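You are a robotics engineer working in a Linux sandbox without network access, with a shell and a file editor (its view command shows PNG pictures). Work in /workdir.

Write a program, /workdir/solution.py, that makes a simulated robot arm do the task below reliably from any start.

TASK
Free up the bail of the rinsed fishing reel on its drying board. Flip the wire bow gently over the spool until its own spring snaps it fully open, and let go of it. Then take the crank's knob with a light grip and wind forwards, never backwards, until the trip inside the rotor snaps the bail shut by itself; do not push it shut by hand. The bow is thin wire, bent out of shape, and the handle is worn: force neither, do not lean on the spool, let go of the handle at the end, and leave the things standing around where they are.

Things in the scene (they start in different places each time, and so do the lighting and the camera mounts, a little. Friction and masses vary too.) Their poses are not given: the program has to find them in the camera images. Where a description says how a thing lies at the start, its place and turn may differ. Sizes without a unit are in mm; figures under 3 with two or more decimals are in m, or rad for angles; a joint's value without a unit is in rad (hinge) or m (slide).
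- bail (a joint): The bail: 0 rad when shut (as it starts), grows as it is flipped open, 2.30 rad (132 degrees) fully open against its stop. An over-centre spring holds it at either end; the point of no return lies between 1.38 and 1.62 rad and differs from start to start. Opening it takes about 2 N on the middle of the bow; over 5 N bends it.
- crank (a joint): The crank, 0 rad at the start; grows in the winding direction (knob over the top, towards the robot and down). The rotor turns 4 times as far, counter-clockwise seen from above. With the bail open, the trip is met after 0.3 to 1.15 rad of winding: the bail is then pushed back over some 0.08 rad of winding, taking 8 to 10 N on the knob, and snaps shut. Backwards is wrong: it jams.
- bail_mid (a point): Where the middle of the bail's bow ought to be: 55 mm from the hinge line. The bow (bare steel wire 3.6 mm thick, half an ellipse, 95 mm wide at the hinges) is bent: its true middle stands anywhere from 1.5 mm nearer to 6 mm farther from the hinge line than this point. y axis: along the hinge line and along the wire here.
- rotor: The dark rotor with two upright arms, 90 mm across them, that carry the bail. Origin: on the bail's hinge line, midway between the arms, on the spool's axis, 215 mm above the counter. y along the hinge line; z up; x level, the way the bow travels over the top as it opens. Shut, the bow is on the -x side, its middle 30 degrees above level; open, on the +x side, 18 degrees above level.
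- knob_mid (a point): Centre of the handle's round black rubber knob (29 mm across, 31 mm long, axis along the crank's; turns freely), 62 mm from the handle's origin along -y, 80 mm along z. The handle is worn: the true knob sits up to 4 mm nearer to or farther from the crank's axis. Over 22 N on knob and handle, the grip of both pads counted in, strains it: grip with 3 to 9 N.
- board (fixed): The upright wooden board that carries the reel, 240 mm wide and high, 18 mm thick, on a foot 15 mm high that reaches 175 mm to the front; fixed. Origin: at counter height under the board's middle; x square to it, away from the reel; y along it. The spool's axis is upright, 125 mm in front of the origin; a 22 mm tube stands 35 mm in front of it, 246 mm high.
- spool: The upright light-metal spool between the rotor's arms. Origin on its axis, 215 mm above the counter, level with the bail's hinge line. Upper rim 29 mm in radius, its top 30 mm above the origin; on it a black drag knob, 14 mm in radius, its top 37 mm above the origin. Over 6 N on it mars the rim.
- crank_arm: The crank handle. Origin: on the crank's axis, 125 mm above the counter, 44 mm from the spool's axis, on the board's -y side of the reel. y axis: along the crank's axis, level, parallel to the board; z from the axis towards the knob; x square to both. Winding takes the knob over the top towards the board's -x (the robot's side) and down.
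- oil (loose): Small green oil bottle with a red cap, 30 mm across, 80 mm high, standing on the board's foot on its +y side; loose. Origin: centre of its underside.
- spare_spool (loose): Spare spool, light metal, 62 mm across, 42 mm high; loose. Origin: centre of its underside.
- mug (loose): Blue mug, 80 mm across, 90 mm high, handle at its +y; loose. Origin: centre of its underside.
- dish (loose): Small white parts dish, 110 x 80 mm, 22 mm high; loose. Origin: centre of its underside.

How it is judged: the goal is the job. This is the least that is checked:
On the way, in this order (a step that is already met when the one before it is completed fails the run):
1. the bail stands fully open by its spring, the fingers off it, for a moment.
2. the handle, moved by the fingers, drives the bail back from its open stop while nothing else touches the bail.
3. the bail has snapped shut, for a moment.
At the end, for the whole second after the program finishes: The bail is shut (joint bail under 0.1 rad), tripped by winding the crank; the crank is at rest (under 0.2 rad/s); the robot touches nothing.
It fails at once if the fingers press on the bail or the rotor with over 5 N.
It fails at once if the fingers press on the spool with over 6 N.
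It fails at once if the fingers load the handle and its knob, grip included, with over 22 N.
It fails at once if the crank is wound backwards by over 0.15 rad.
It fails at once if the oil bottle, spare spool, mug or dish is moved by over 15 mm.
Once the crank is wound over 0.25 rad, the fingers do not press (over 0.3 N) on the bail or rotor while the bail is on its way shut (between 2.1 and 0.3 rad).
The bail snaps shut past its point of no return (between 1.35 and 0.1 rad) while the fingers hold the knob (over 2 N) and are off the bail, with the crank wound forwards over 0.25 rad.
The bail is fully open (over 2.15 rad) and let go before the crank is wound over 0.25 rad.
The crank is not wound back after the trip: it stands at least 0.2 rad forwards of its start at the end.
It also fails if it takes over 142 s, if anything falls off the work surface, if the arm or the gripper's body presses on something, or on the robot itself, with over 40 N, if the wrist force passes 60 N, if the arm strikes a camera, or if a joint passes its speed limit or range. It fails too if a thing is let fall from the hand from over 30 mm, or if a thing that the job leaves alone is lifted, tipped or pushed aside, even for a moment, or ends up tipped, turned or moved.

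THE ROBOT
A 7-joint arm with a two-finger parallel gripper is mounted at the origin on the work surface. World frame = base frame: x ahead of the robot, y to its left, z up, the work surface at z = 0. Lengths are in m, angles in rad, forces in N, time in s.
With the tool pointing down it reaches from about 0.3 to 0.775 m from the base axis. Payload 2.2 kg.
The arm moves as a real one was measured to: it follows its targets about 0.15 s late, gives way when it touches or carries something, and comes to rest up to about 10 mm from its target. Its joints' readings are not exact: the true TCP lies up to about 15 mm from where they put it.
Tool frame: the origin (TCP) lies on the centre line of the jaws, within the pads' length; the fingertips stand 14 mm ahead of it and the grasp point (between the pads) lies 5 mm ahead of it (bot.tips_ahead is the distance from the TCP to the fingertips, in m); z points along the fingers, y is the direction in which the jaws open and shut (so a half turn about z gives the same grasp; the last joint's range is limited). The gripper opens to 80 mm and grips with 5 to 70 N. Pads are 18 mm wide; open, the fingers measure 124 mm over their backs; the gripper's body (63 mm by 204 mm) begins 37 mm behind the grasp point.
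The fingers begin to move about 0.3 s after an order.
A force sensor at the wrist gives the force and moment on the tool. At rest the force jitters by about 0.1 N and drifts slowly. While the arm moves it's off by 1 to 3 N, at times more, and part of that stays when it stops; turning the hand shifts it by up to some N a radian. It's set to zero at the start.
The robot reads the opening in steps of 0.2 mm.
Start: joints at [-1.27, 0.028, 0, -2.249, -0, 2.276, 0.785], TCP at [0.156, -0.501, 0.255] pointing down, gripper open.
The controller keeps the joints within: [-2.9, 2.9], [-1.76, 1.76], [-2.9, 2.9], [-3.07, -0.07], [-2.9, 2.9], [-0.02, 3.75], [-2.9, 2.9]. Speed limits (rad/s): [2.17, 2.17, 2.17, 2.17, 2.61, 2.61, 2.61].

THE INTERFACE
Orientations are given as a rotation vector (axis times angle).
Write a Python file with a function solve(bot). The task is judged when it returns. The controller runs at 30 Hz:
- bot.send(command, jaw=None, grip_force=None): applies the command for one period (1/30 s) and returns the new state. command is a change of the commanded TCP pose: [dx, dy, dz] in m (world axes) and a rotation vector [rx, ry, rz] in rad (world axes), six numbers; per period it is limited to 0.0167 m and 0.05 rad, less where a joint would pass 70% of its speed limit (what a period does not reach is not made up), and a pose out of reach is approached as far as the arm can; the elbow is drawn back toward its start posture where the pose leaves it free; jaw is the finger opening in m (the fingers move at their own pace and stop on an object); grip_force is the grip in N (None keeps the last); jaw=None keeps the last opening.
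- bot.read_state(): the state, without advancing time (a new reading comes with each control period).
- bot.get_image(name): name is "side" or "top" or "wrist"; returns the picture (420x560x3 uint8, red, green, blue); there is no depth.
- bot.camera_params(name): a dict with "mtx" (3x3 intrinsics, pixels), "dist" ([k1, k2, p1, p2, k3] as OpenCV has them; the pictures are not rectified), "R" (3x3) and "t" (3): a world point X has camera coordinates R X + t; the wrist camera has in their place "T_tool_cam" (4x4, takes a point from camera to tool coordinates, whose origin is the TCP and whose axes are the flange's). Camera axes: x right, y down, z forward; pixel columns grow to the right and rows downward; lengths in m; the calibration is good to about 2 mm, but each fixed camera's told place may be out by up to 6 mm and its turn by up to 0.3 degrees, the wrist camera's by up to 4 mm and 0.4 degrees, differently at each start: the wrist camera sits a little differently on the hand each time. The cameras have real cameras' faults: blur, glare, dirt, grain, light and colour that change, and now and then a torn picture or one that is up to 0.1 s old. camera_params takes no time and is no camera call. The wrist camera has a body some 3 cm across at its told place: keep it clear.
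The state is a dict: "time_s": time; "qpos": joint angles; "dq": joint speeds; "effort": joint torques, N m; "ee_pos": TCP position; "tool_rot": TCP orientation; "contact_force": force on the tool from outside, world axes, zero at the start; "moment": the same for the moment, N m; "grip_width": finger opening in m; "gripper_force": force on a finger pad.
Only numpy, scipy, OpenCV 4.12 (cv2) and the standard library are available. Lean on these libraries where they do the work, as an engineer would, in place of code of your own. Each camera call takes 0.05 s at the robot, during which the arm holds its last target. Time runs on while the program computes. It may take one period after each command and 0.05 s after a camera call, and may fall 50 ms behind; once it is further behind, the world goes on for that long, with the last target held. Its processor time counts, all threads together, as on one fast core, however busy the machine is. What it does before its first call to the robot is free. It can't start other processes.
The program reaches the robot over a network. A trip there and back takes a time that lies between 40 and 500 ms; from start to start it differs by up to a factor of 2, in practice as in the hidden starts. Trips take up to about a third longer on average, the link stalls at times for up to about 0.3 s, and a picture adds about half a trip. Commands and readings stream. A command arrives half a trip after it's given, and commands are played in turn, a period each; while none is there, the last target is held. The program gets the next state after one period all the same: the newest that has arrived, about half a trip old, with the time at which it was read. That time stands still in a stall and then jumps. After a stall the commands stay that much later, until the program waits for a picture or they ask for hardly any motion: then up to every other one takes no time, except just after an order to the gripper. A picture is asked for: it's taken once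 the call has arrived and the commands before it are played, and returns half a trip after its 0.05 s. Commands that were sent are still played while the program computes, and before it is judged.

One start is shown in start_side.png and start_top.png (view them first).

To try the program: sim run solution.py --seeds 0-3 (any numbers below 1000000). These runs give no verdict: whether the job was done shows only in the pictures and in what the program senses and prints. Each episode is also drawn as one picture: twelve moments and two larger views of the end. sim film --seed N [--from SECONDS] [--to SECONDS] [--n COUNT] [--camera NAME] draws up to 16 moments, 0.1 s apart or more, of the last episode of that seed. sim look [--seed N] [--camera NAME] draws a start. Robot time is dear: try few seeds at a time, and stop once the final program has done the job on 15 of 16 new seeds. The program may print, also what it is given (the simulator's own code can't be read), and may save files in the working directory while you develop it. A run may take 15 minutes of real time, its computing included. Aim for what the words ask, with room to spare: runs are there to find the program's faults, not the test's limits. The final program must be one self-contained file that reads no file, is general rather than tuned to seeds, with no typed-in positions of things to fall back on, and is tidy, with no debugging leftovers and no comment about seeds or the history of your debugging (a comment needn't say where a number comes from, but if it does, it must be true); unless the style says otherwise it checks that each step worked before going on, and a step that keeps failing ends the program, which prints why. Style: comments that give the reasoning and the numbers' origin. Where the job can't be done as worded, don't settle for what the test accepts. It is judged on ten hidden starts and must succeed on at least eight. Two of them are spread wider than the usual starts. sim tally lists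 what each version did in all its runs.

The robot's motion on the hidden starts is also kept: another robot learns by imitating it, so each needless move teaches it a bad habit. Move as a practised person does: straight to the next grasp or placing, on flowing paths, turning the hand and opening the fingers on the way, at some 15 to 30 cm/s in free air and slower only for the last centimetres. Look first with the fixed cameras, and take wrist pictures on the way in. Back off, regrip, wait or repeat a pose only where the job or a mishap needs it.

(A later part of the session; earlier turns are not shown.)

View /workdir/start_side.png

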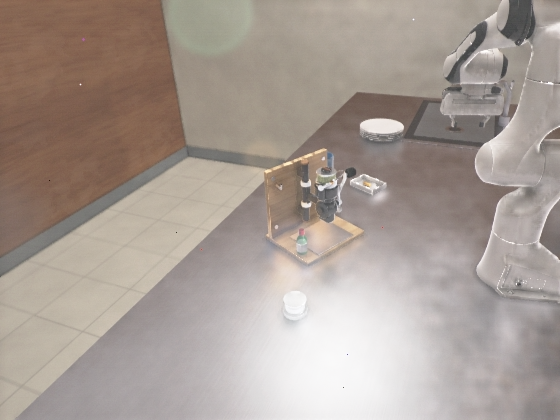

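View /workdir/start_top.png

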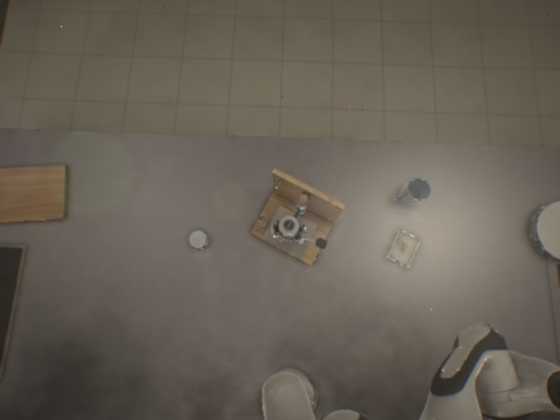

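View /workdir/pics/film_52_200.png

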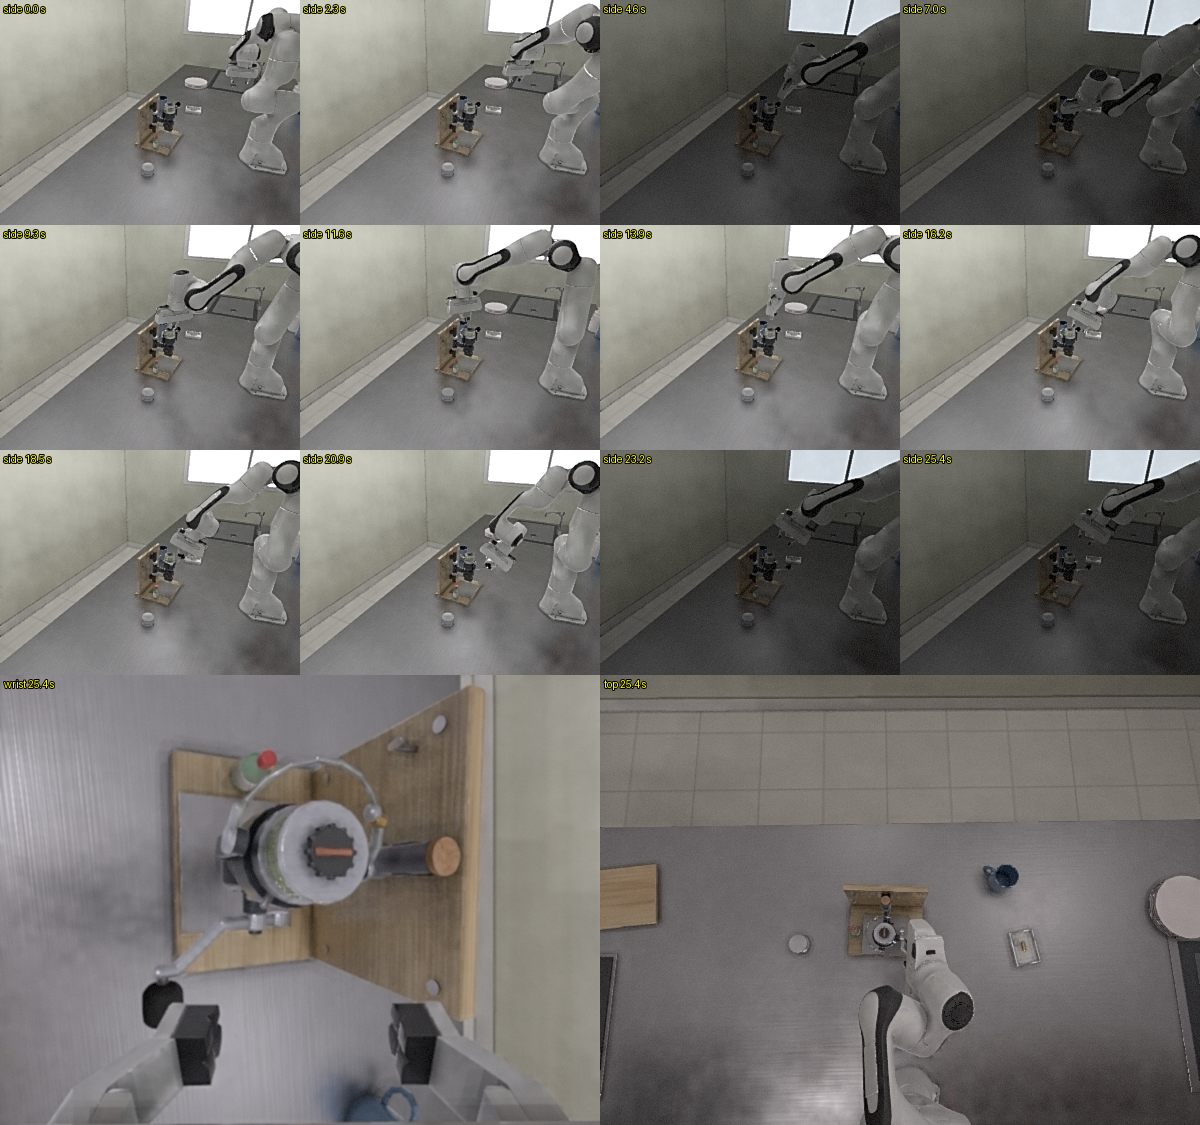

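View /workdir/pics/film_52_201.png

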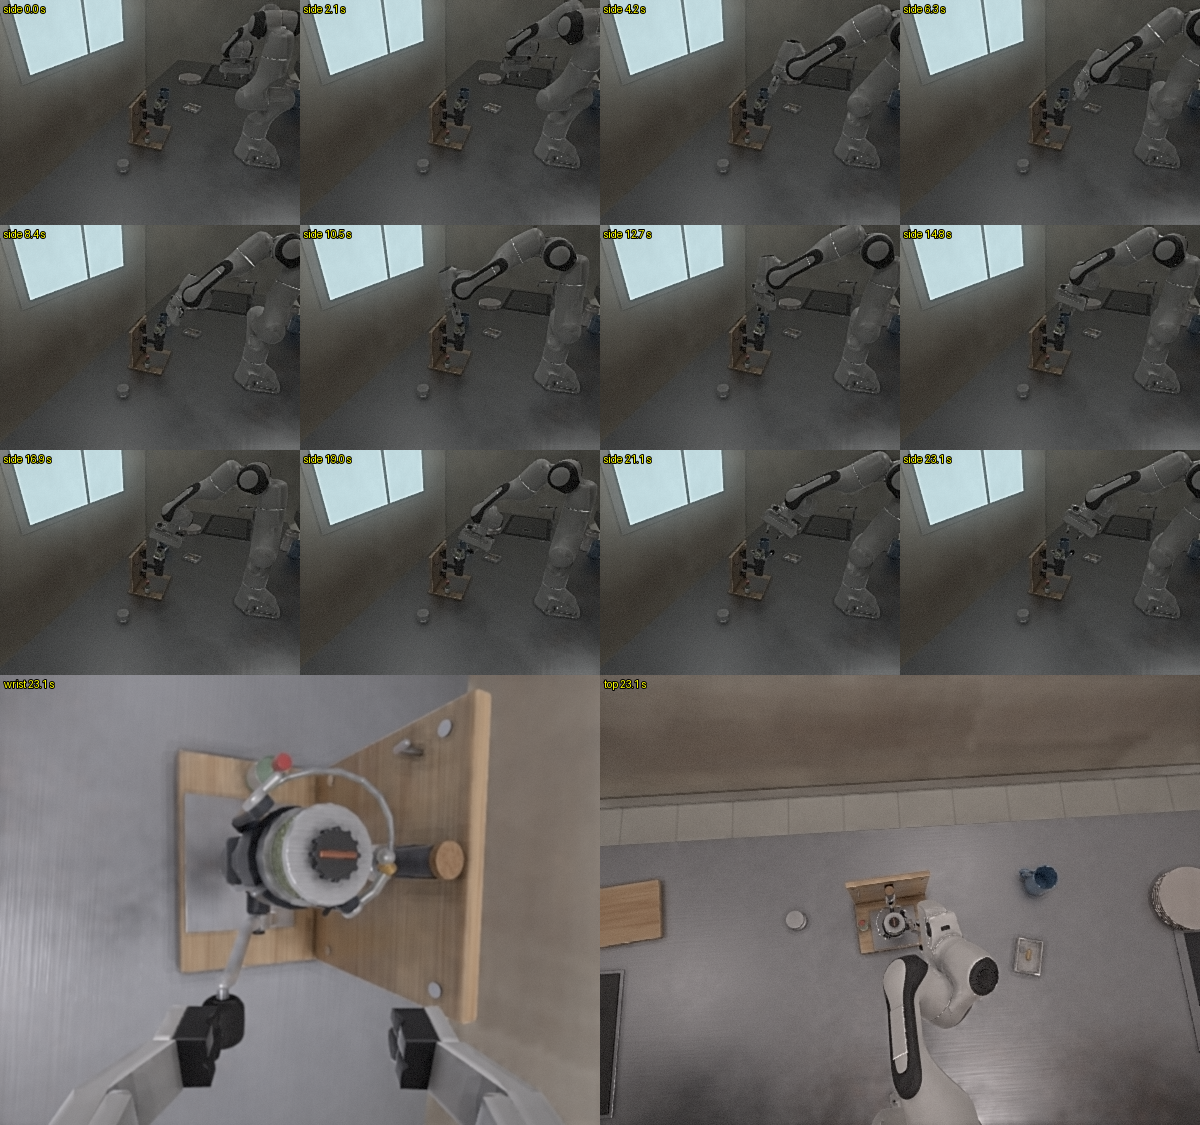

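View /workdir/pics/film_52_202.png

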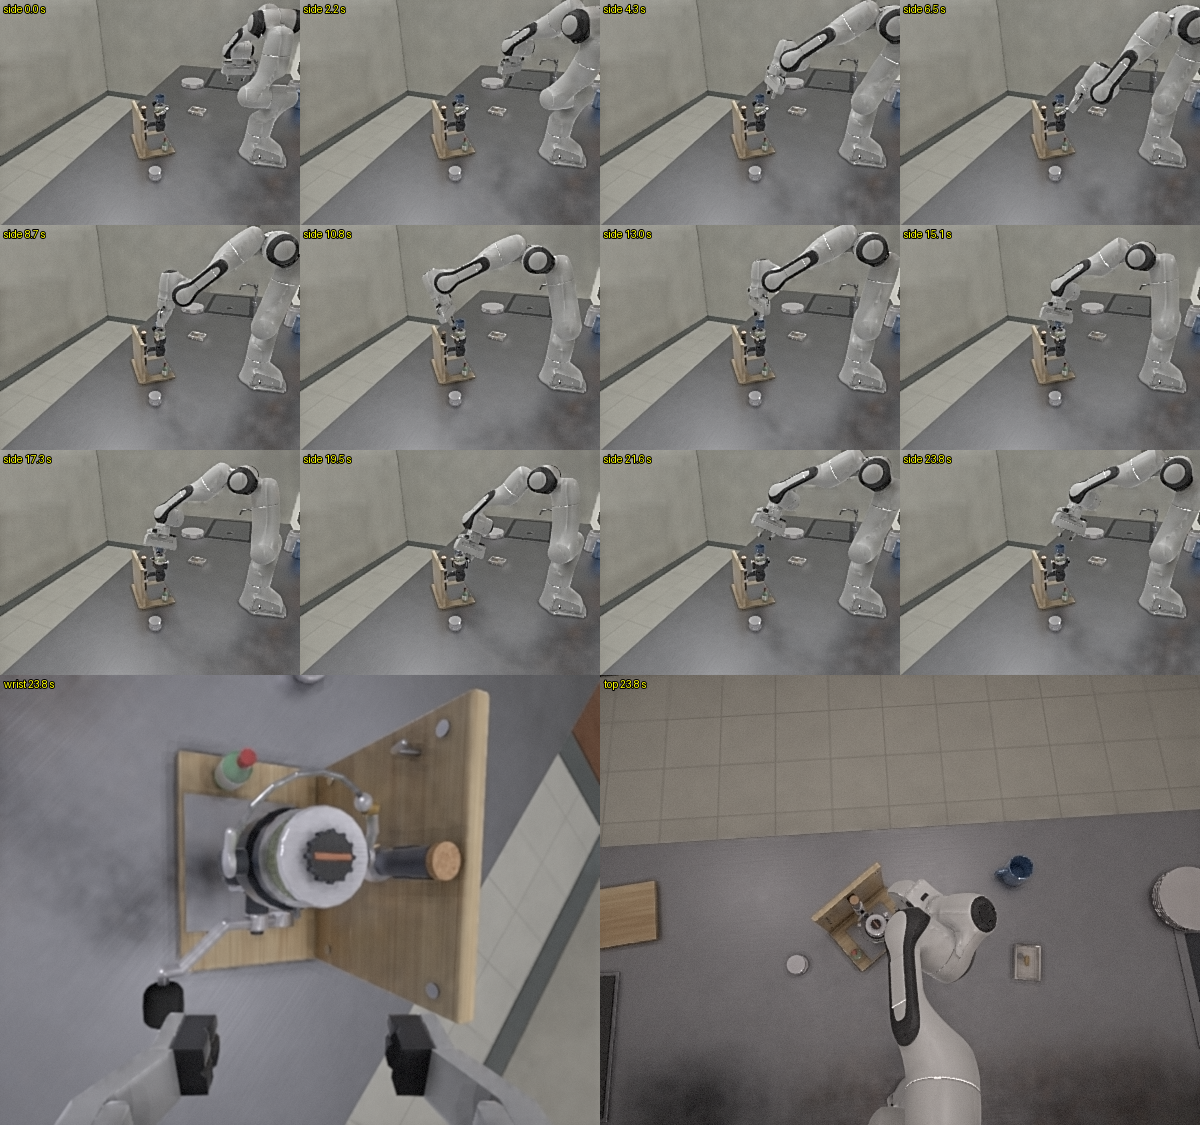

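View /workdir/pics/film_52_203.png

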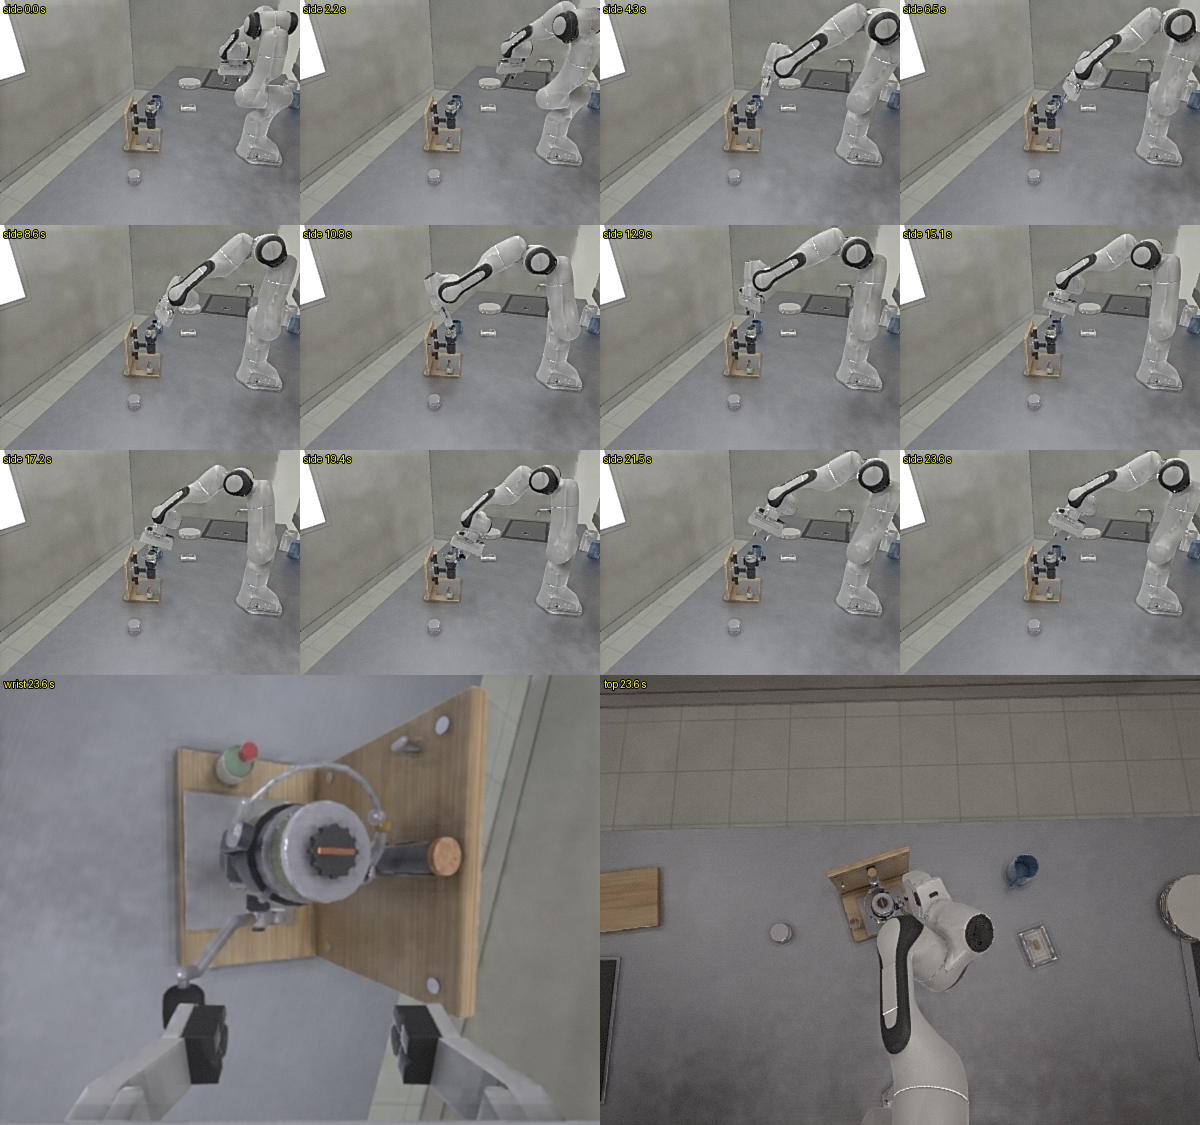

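```bash
cd /workdir && sim run solution.py --seeds 204-209
```

```text
seed 204: ran (23.2 s, 0.58 s of it while the program computed)
  peaks (forces smoothed over 0.04 s; joint_speed as a share of its limit): {'wrist_N': 10.15, 'joint_speed': 0.5}
  printed:
    Done: the bail was opened, and winding has tripped it shut.
seed 205: ran (23.81 s, 0.59 s of it while the program computed)
  peaks (forces smoothed over 0.04 s; joint_speed as a share of its limit): {'wrist_N': 9.87, 'joint_speed': 0.5}
  printed:
    Done: the bail was opened, and winding has tripped it shut.
seed 206: ran (23.77 s, 0.62 s of it while the program computed)
  peaks (forces smoothed over 0.04 s; joint_speed as a share of its limit): {'wrist_N': 10.36, 'joint_speed': 0.5}
  printed:
    Done: the bail was opened, and winding has tripped it shut.
seed 207: ran (24.09 s, 0.6 s of it while the program computed)
  peaks (forces smoothed over 0.04 s; joint_speed as a share of its limit): {'wrist_N': 10.57, 'joint_speed': 0.49}
  printed:
    Done: the bail was opened, and winding has tripped it shut.
seed 208: ran (24.85 s, 0.57 s of it while the program computed)
  peaks (forces smoothed over 0.04 s; joint_speed as a share of its limit): {'wrist_N': 9.94, 'joint_speed': 0.5}
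  printed:
    Done: the bail was opened, and winding has tripped it shut.
seed 209: ran (25.64 s, 0.59 s of it while the program computed)
  peaks (forces smoothed over 0.04 s; joint_speed as a share of its limit): {'wrist_N': 10.52, 'joint_speed': 0.53}
  printed:
    Done: the bail was opened, and winding has tripped it shut.
seed 204 drawn, picture: /workdir/pics/film_58_204.png
seed 205 drawn, picture: /workdir/pics/film_58_205.png
seed 206 drawn, picture: /workdir/pics/film_58_206.png
seed 207 drawn, picture: /workdir/pics/film_58_207.png
seed 208 drawn, picture: /workdir/pics/film_58_208.png
seed 209 drawn, picture: /workdir/pics/film_58_209.png
6 run
```

```bash
cd /workdir && sim run solution.py --seeds 210-215; python3 - <<'E'
import cv2, glob, numpy as np
for name, seeds in (("a", range(204,210)), ("b", range(210,216))):
    t=[]
    for s in seeds:
        f=sorted(glob.glob(f'pics/film_*_{s}.png'))[-1]
        im=cv2.imread(f)[675:]
        cv2.putText(im,str(s),(10,50),0,1.2,(0,255,255),2)
        t.append(cv2.resize(im,None,fx=0.8,fy=0.8,interpolation=cv2.INTER_AREA))
    cv2.imwrite(f'pics/end_{name}.png',np.vstack([np.hstack(t[i:i+2]) for i in (0,2,4)]))
E
```

```text
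seed 210: ran (22.56 s, 0.57 s of it while the program computed)
  peaks (forces smoothed over 0.04 s; joint_speed as a share of its limit): {'wrist_N': 10.99, 'joint_speed': 0.5}
  printed:
    Done: the bail was opened, and winding has tripped it shut.
seed 211: ran (25.01 s, 0.62 s of it while the program computed)
  peaks (forces smoothed over 0.04 s; joint_speed as a share of its limit): {'wrist_N': 11.1, 'joint_speed': 0.5}
  printed:
    Done: the bail was opened, and winding has tripped it shut.
seed 212: ran (23.82 s, 0.59 s of it while the program computed)
  peaks (forces smoothed over 0.04 s; joint_speed as a share of its limit): {'wrist_N': 10.69, 'joint_speed': 0.51}
  printed:
    Done: the bail was opened, and winding has tripped it shut.
seed 213: ran (24.59 s, 0.54 s of it while the program computed)
  peaks (forces smoothed over 0.04 s; joint_speed as a share of its limit): {'wrist_N': 10.89, 'joint_speed': 0.5}
  printed:
    Done: the bail was opened, and winding has tripped it shut.
seed 214: ran (23.09 s, 0.62 s of it while the program computed)
  peaks (forces smoothed over 0.04 s; joint_speed as a share of its limit): {'wrist_N': 10.66, 'joint_speed': 0.5}
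  printed:
    Done: the bail was opened, and winding has tripped it shut.
seed 215: ran (22.98 s, 0.61 s of it while the program computed)
  peaks (forces smoothed over 0.04 s; joint_speed as a share of its limit): {'wrist_N': 11.08, 'joint_speed': 0.5}
  printed:
    Done: the bail was opened, and winding has tripped it shut.
seed 210 drawn, picture: /workdir/pics/film_64_210.png
seed 211 drawn, picture: /workdir/pics/film_64_211.png
seed 212 drawn, picture: /workdir/pics/film_64_212.png
seed 213 drawn, picture: /workdir/pics/film_64_213.png
seed 214 drawn, picture: /workdir/pics/film_64_214.png
seed 215 drawn, picture: /workdir/pics/film_64_215.png
6 run
```

View /workdir/pics/end_a.png

View /workdir/pics/end_b.png

```bash
cd /workdir && sim film --seed 209 --from 6 --to 22 --n 16 --camera wrist; sim tally | tail -60
```

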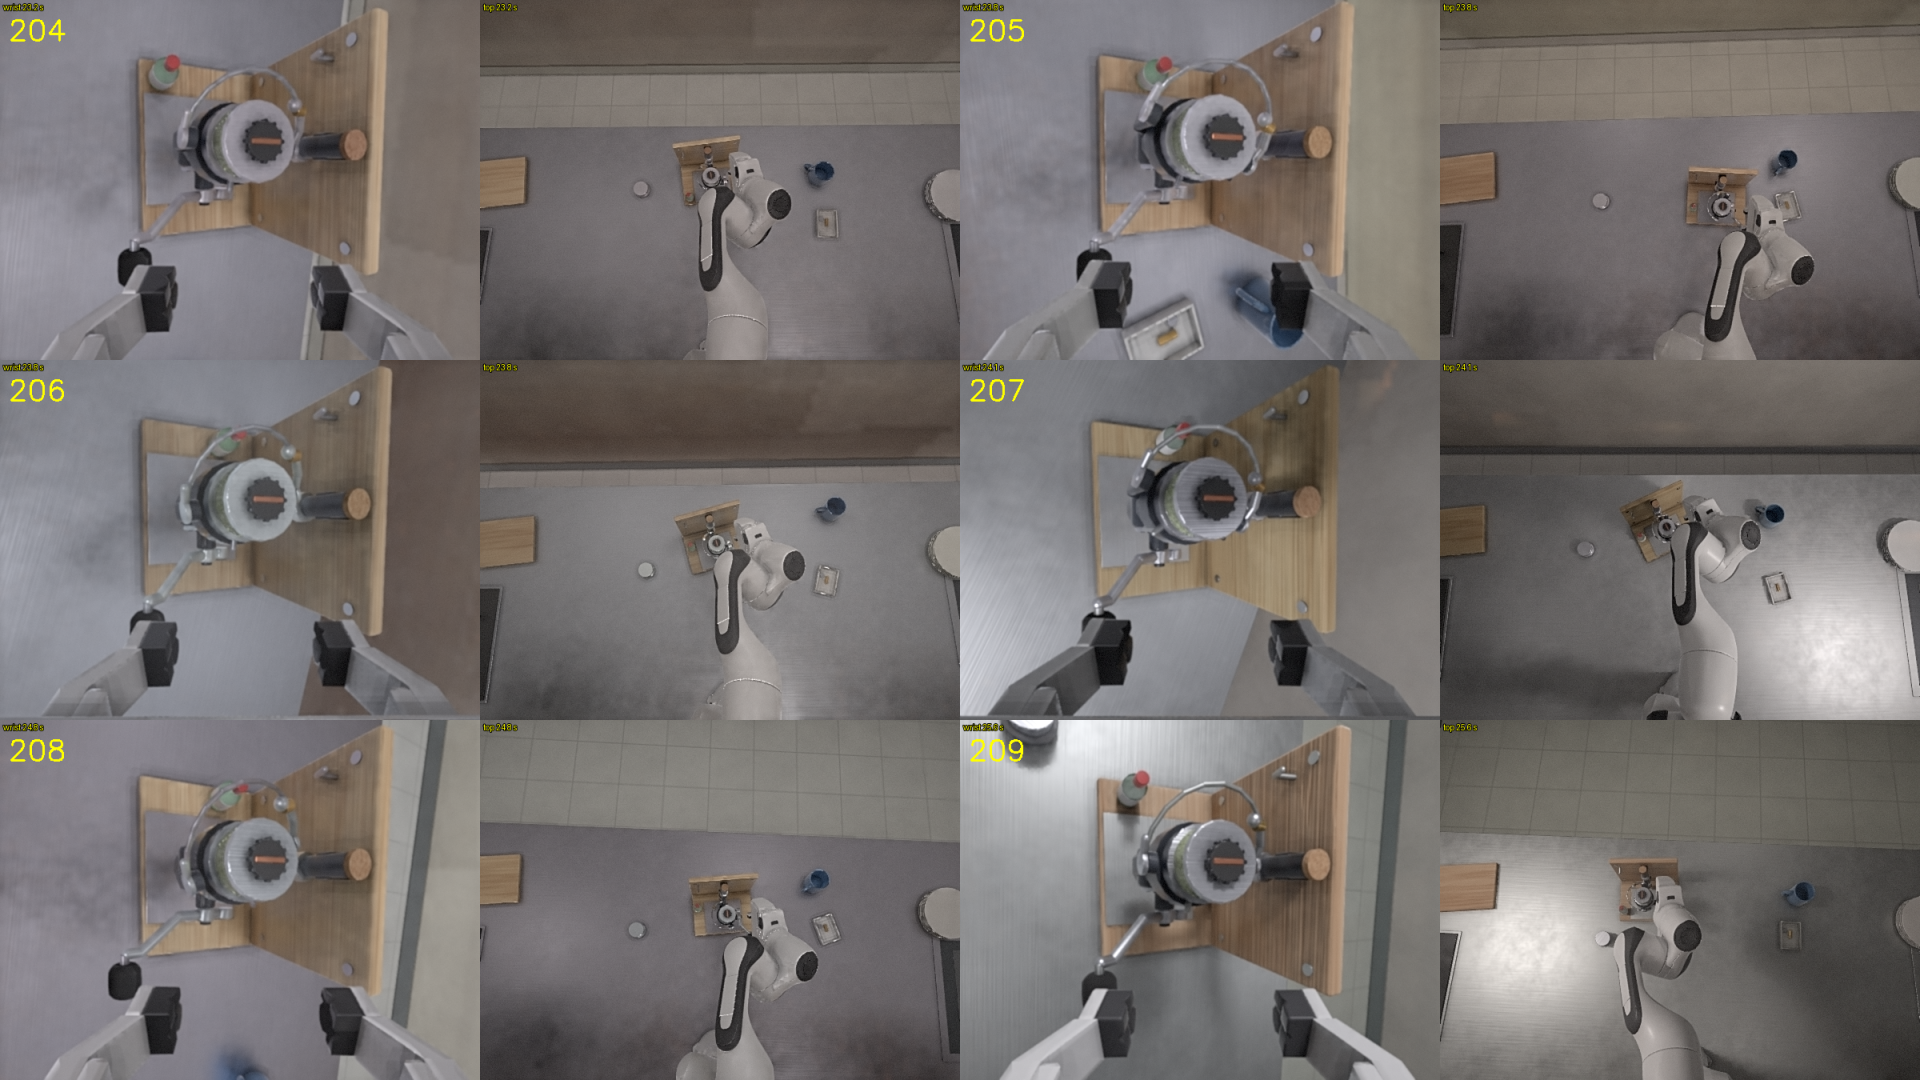

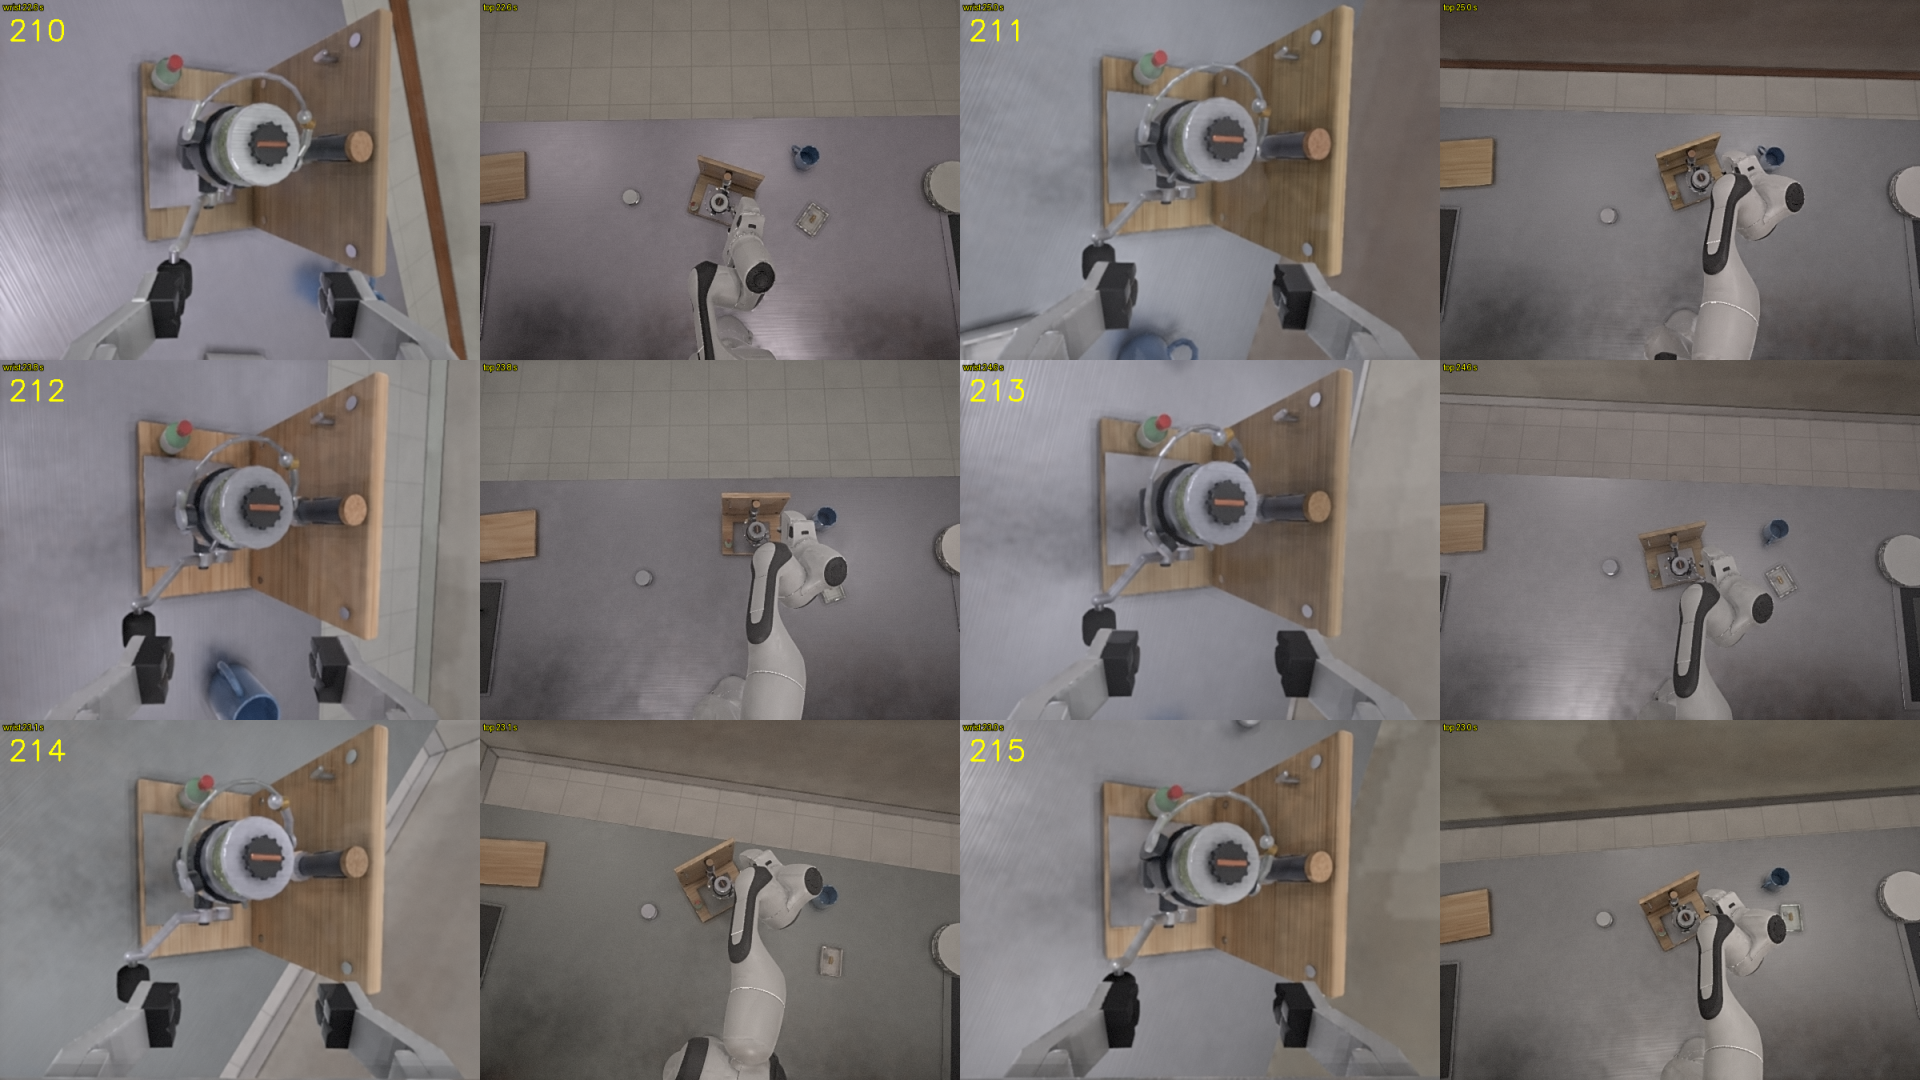

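```text
picture: /workdir/pics/part_0_209.png
versions 1-2: 16 runs
version 3, probe1.py: 2 runs, on seeds 2-3; peak wrist force 1 N, highest fall 0 mm, largest shift of a thing to be left alone 0 mm
version 4, dev.py: 2 runs, on seeds 4-5; peak wrist force 5 N, highest fall 0 mm, largest shift of a thing to be left alone 0 mm
version 5, dev.py: 3 runs, on seeds 2-4; peak wrist force 3 N, highest fall 0 mm, largest shift of a thing to be left alone 0 mm
version 6, dev.py: 3 runs, on seeds 2-4; peak wrist force 18 N, highest fall 0 mm, largest shift of a thing to be left alone 0 mm
version 7, dev.py: 4 runs, on seeds 2-5; peak wrist force 11 N, highest fall 0 mm, largest shift of a thing to be left alone 0 mm
version 8, dev.py: 2 runs, on seeds 3-4; peak wrist force 13 N, highest fall 0 mm, largest shift of a thing to be left alone 0 mm
version 9, dev.py: 6 runs, on seeds 1,6,10-12,15; peak wrist force 11 N, highest fall 0 mm, largest shift of a thing to be left alone 0 mm
version 10, dev.py: 1 runs, on seeds 9; peak wrist force 2 N, highest fall 0 mm, largest shift of a thing to be left alone 0 mm
version 11, dev.py: 2 runs, on seeds 3,7; peak wrist force 11 N, highest fall 0 mm, largest shift of a thing to be left alone 0 mm
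version 12, dev.py: 1 runs, on seeds 7; peak wrist force 11 N, highest fall 0 mm, largest shift of a thing to be left alone 0 mm
version 13, dev.py: 6 runs, on seeds 100,120,129,131,150,157; peak wrist force 11 N, highest fall 0 mm, largest shift of a thing to be left alone 0 mm
version 14, solution.py as it stands: 16 runs, on seeds 200-215; peak wrist force 11 N, highest fall 0 mm, largest shift of a thing to be left alone 0 mm
```

View /workdir/pics/part_0_209.png

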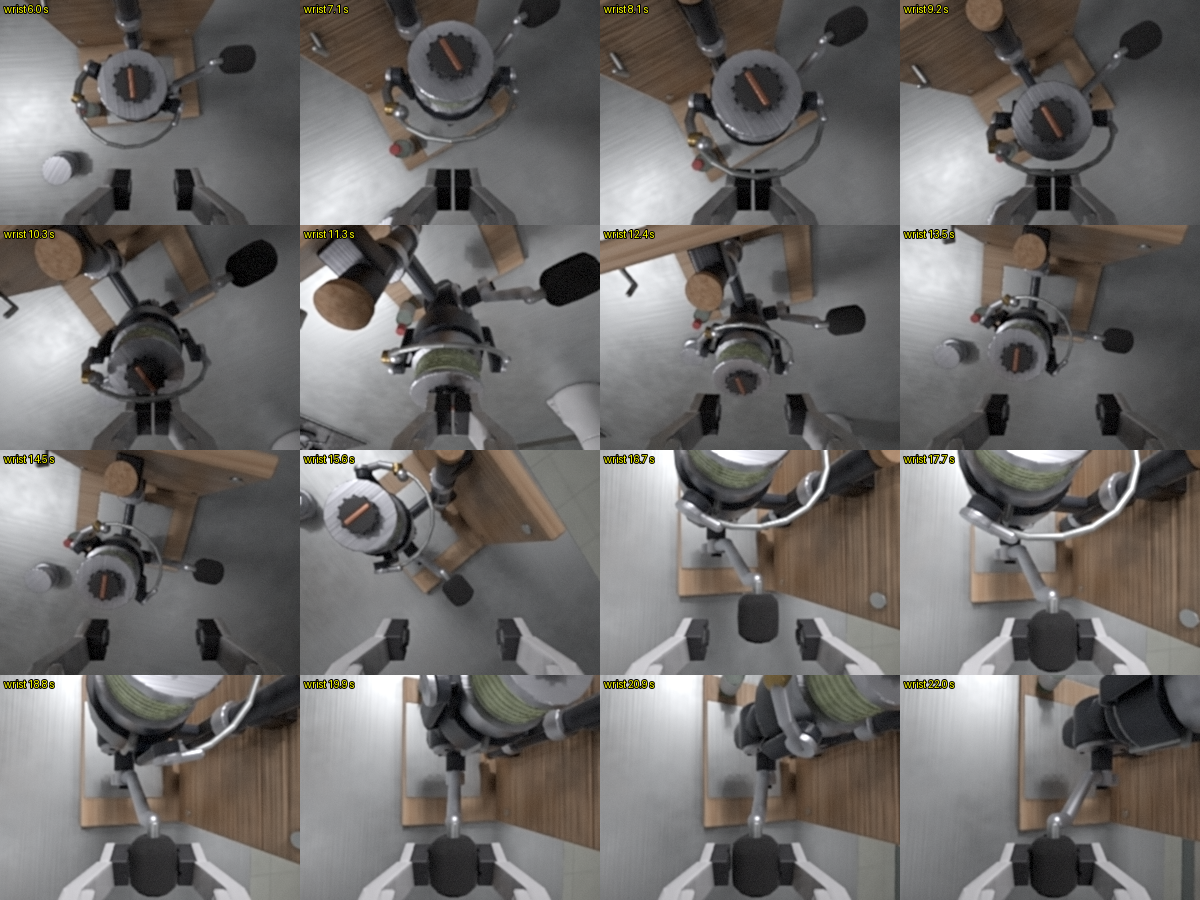

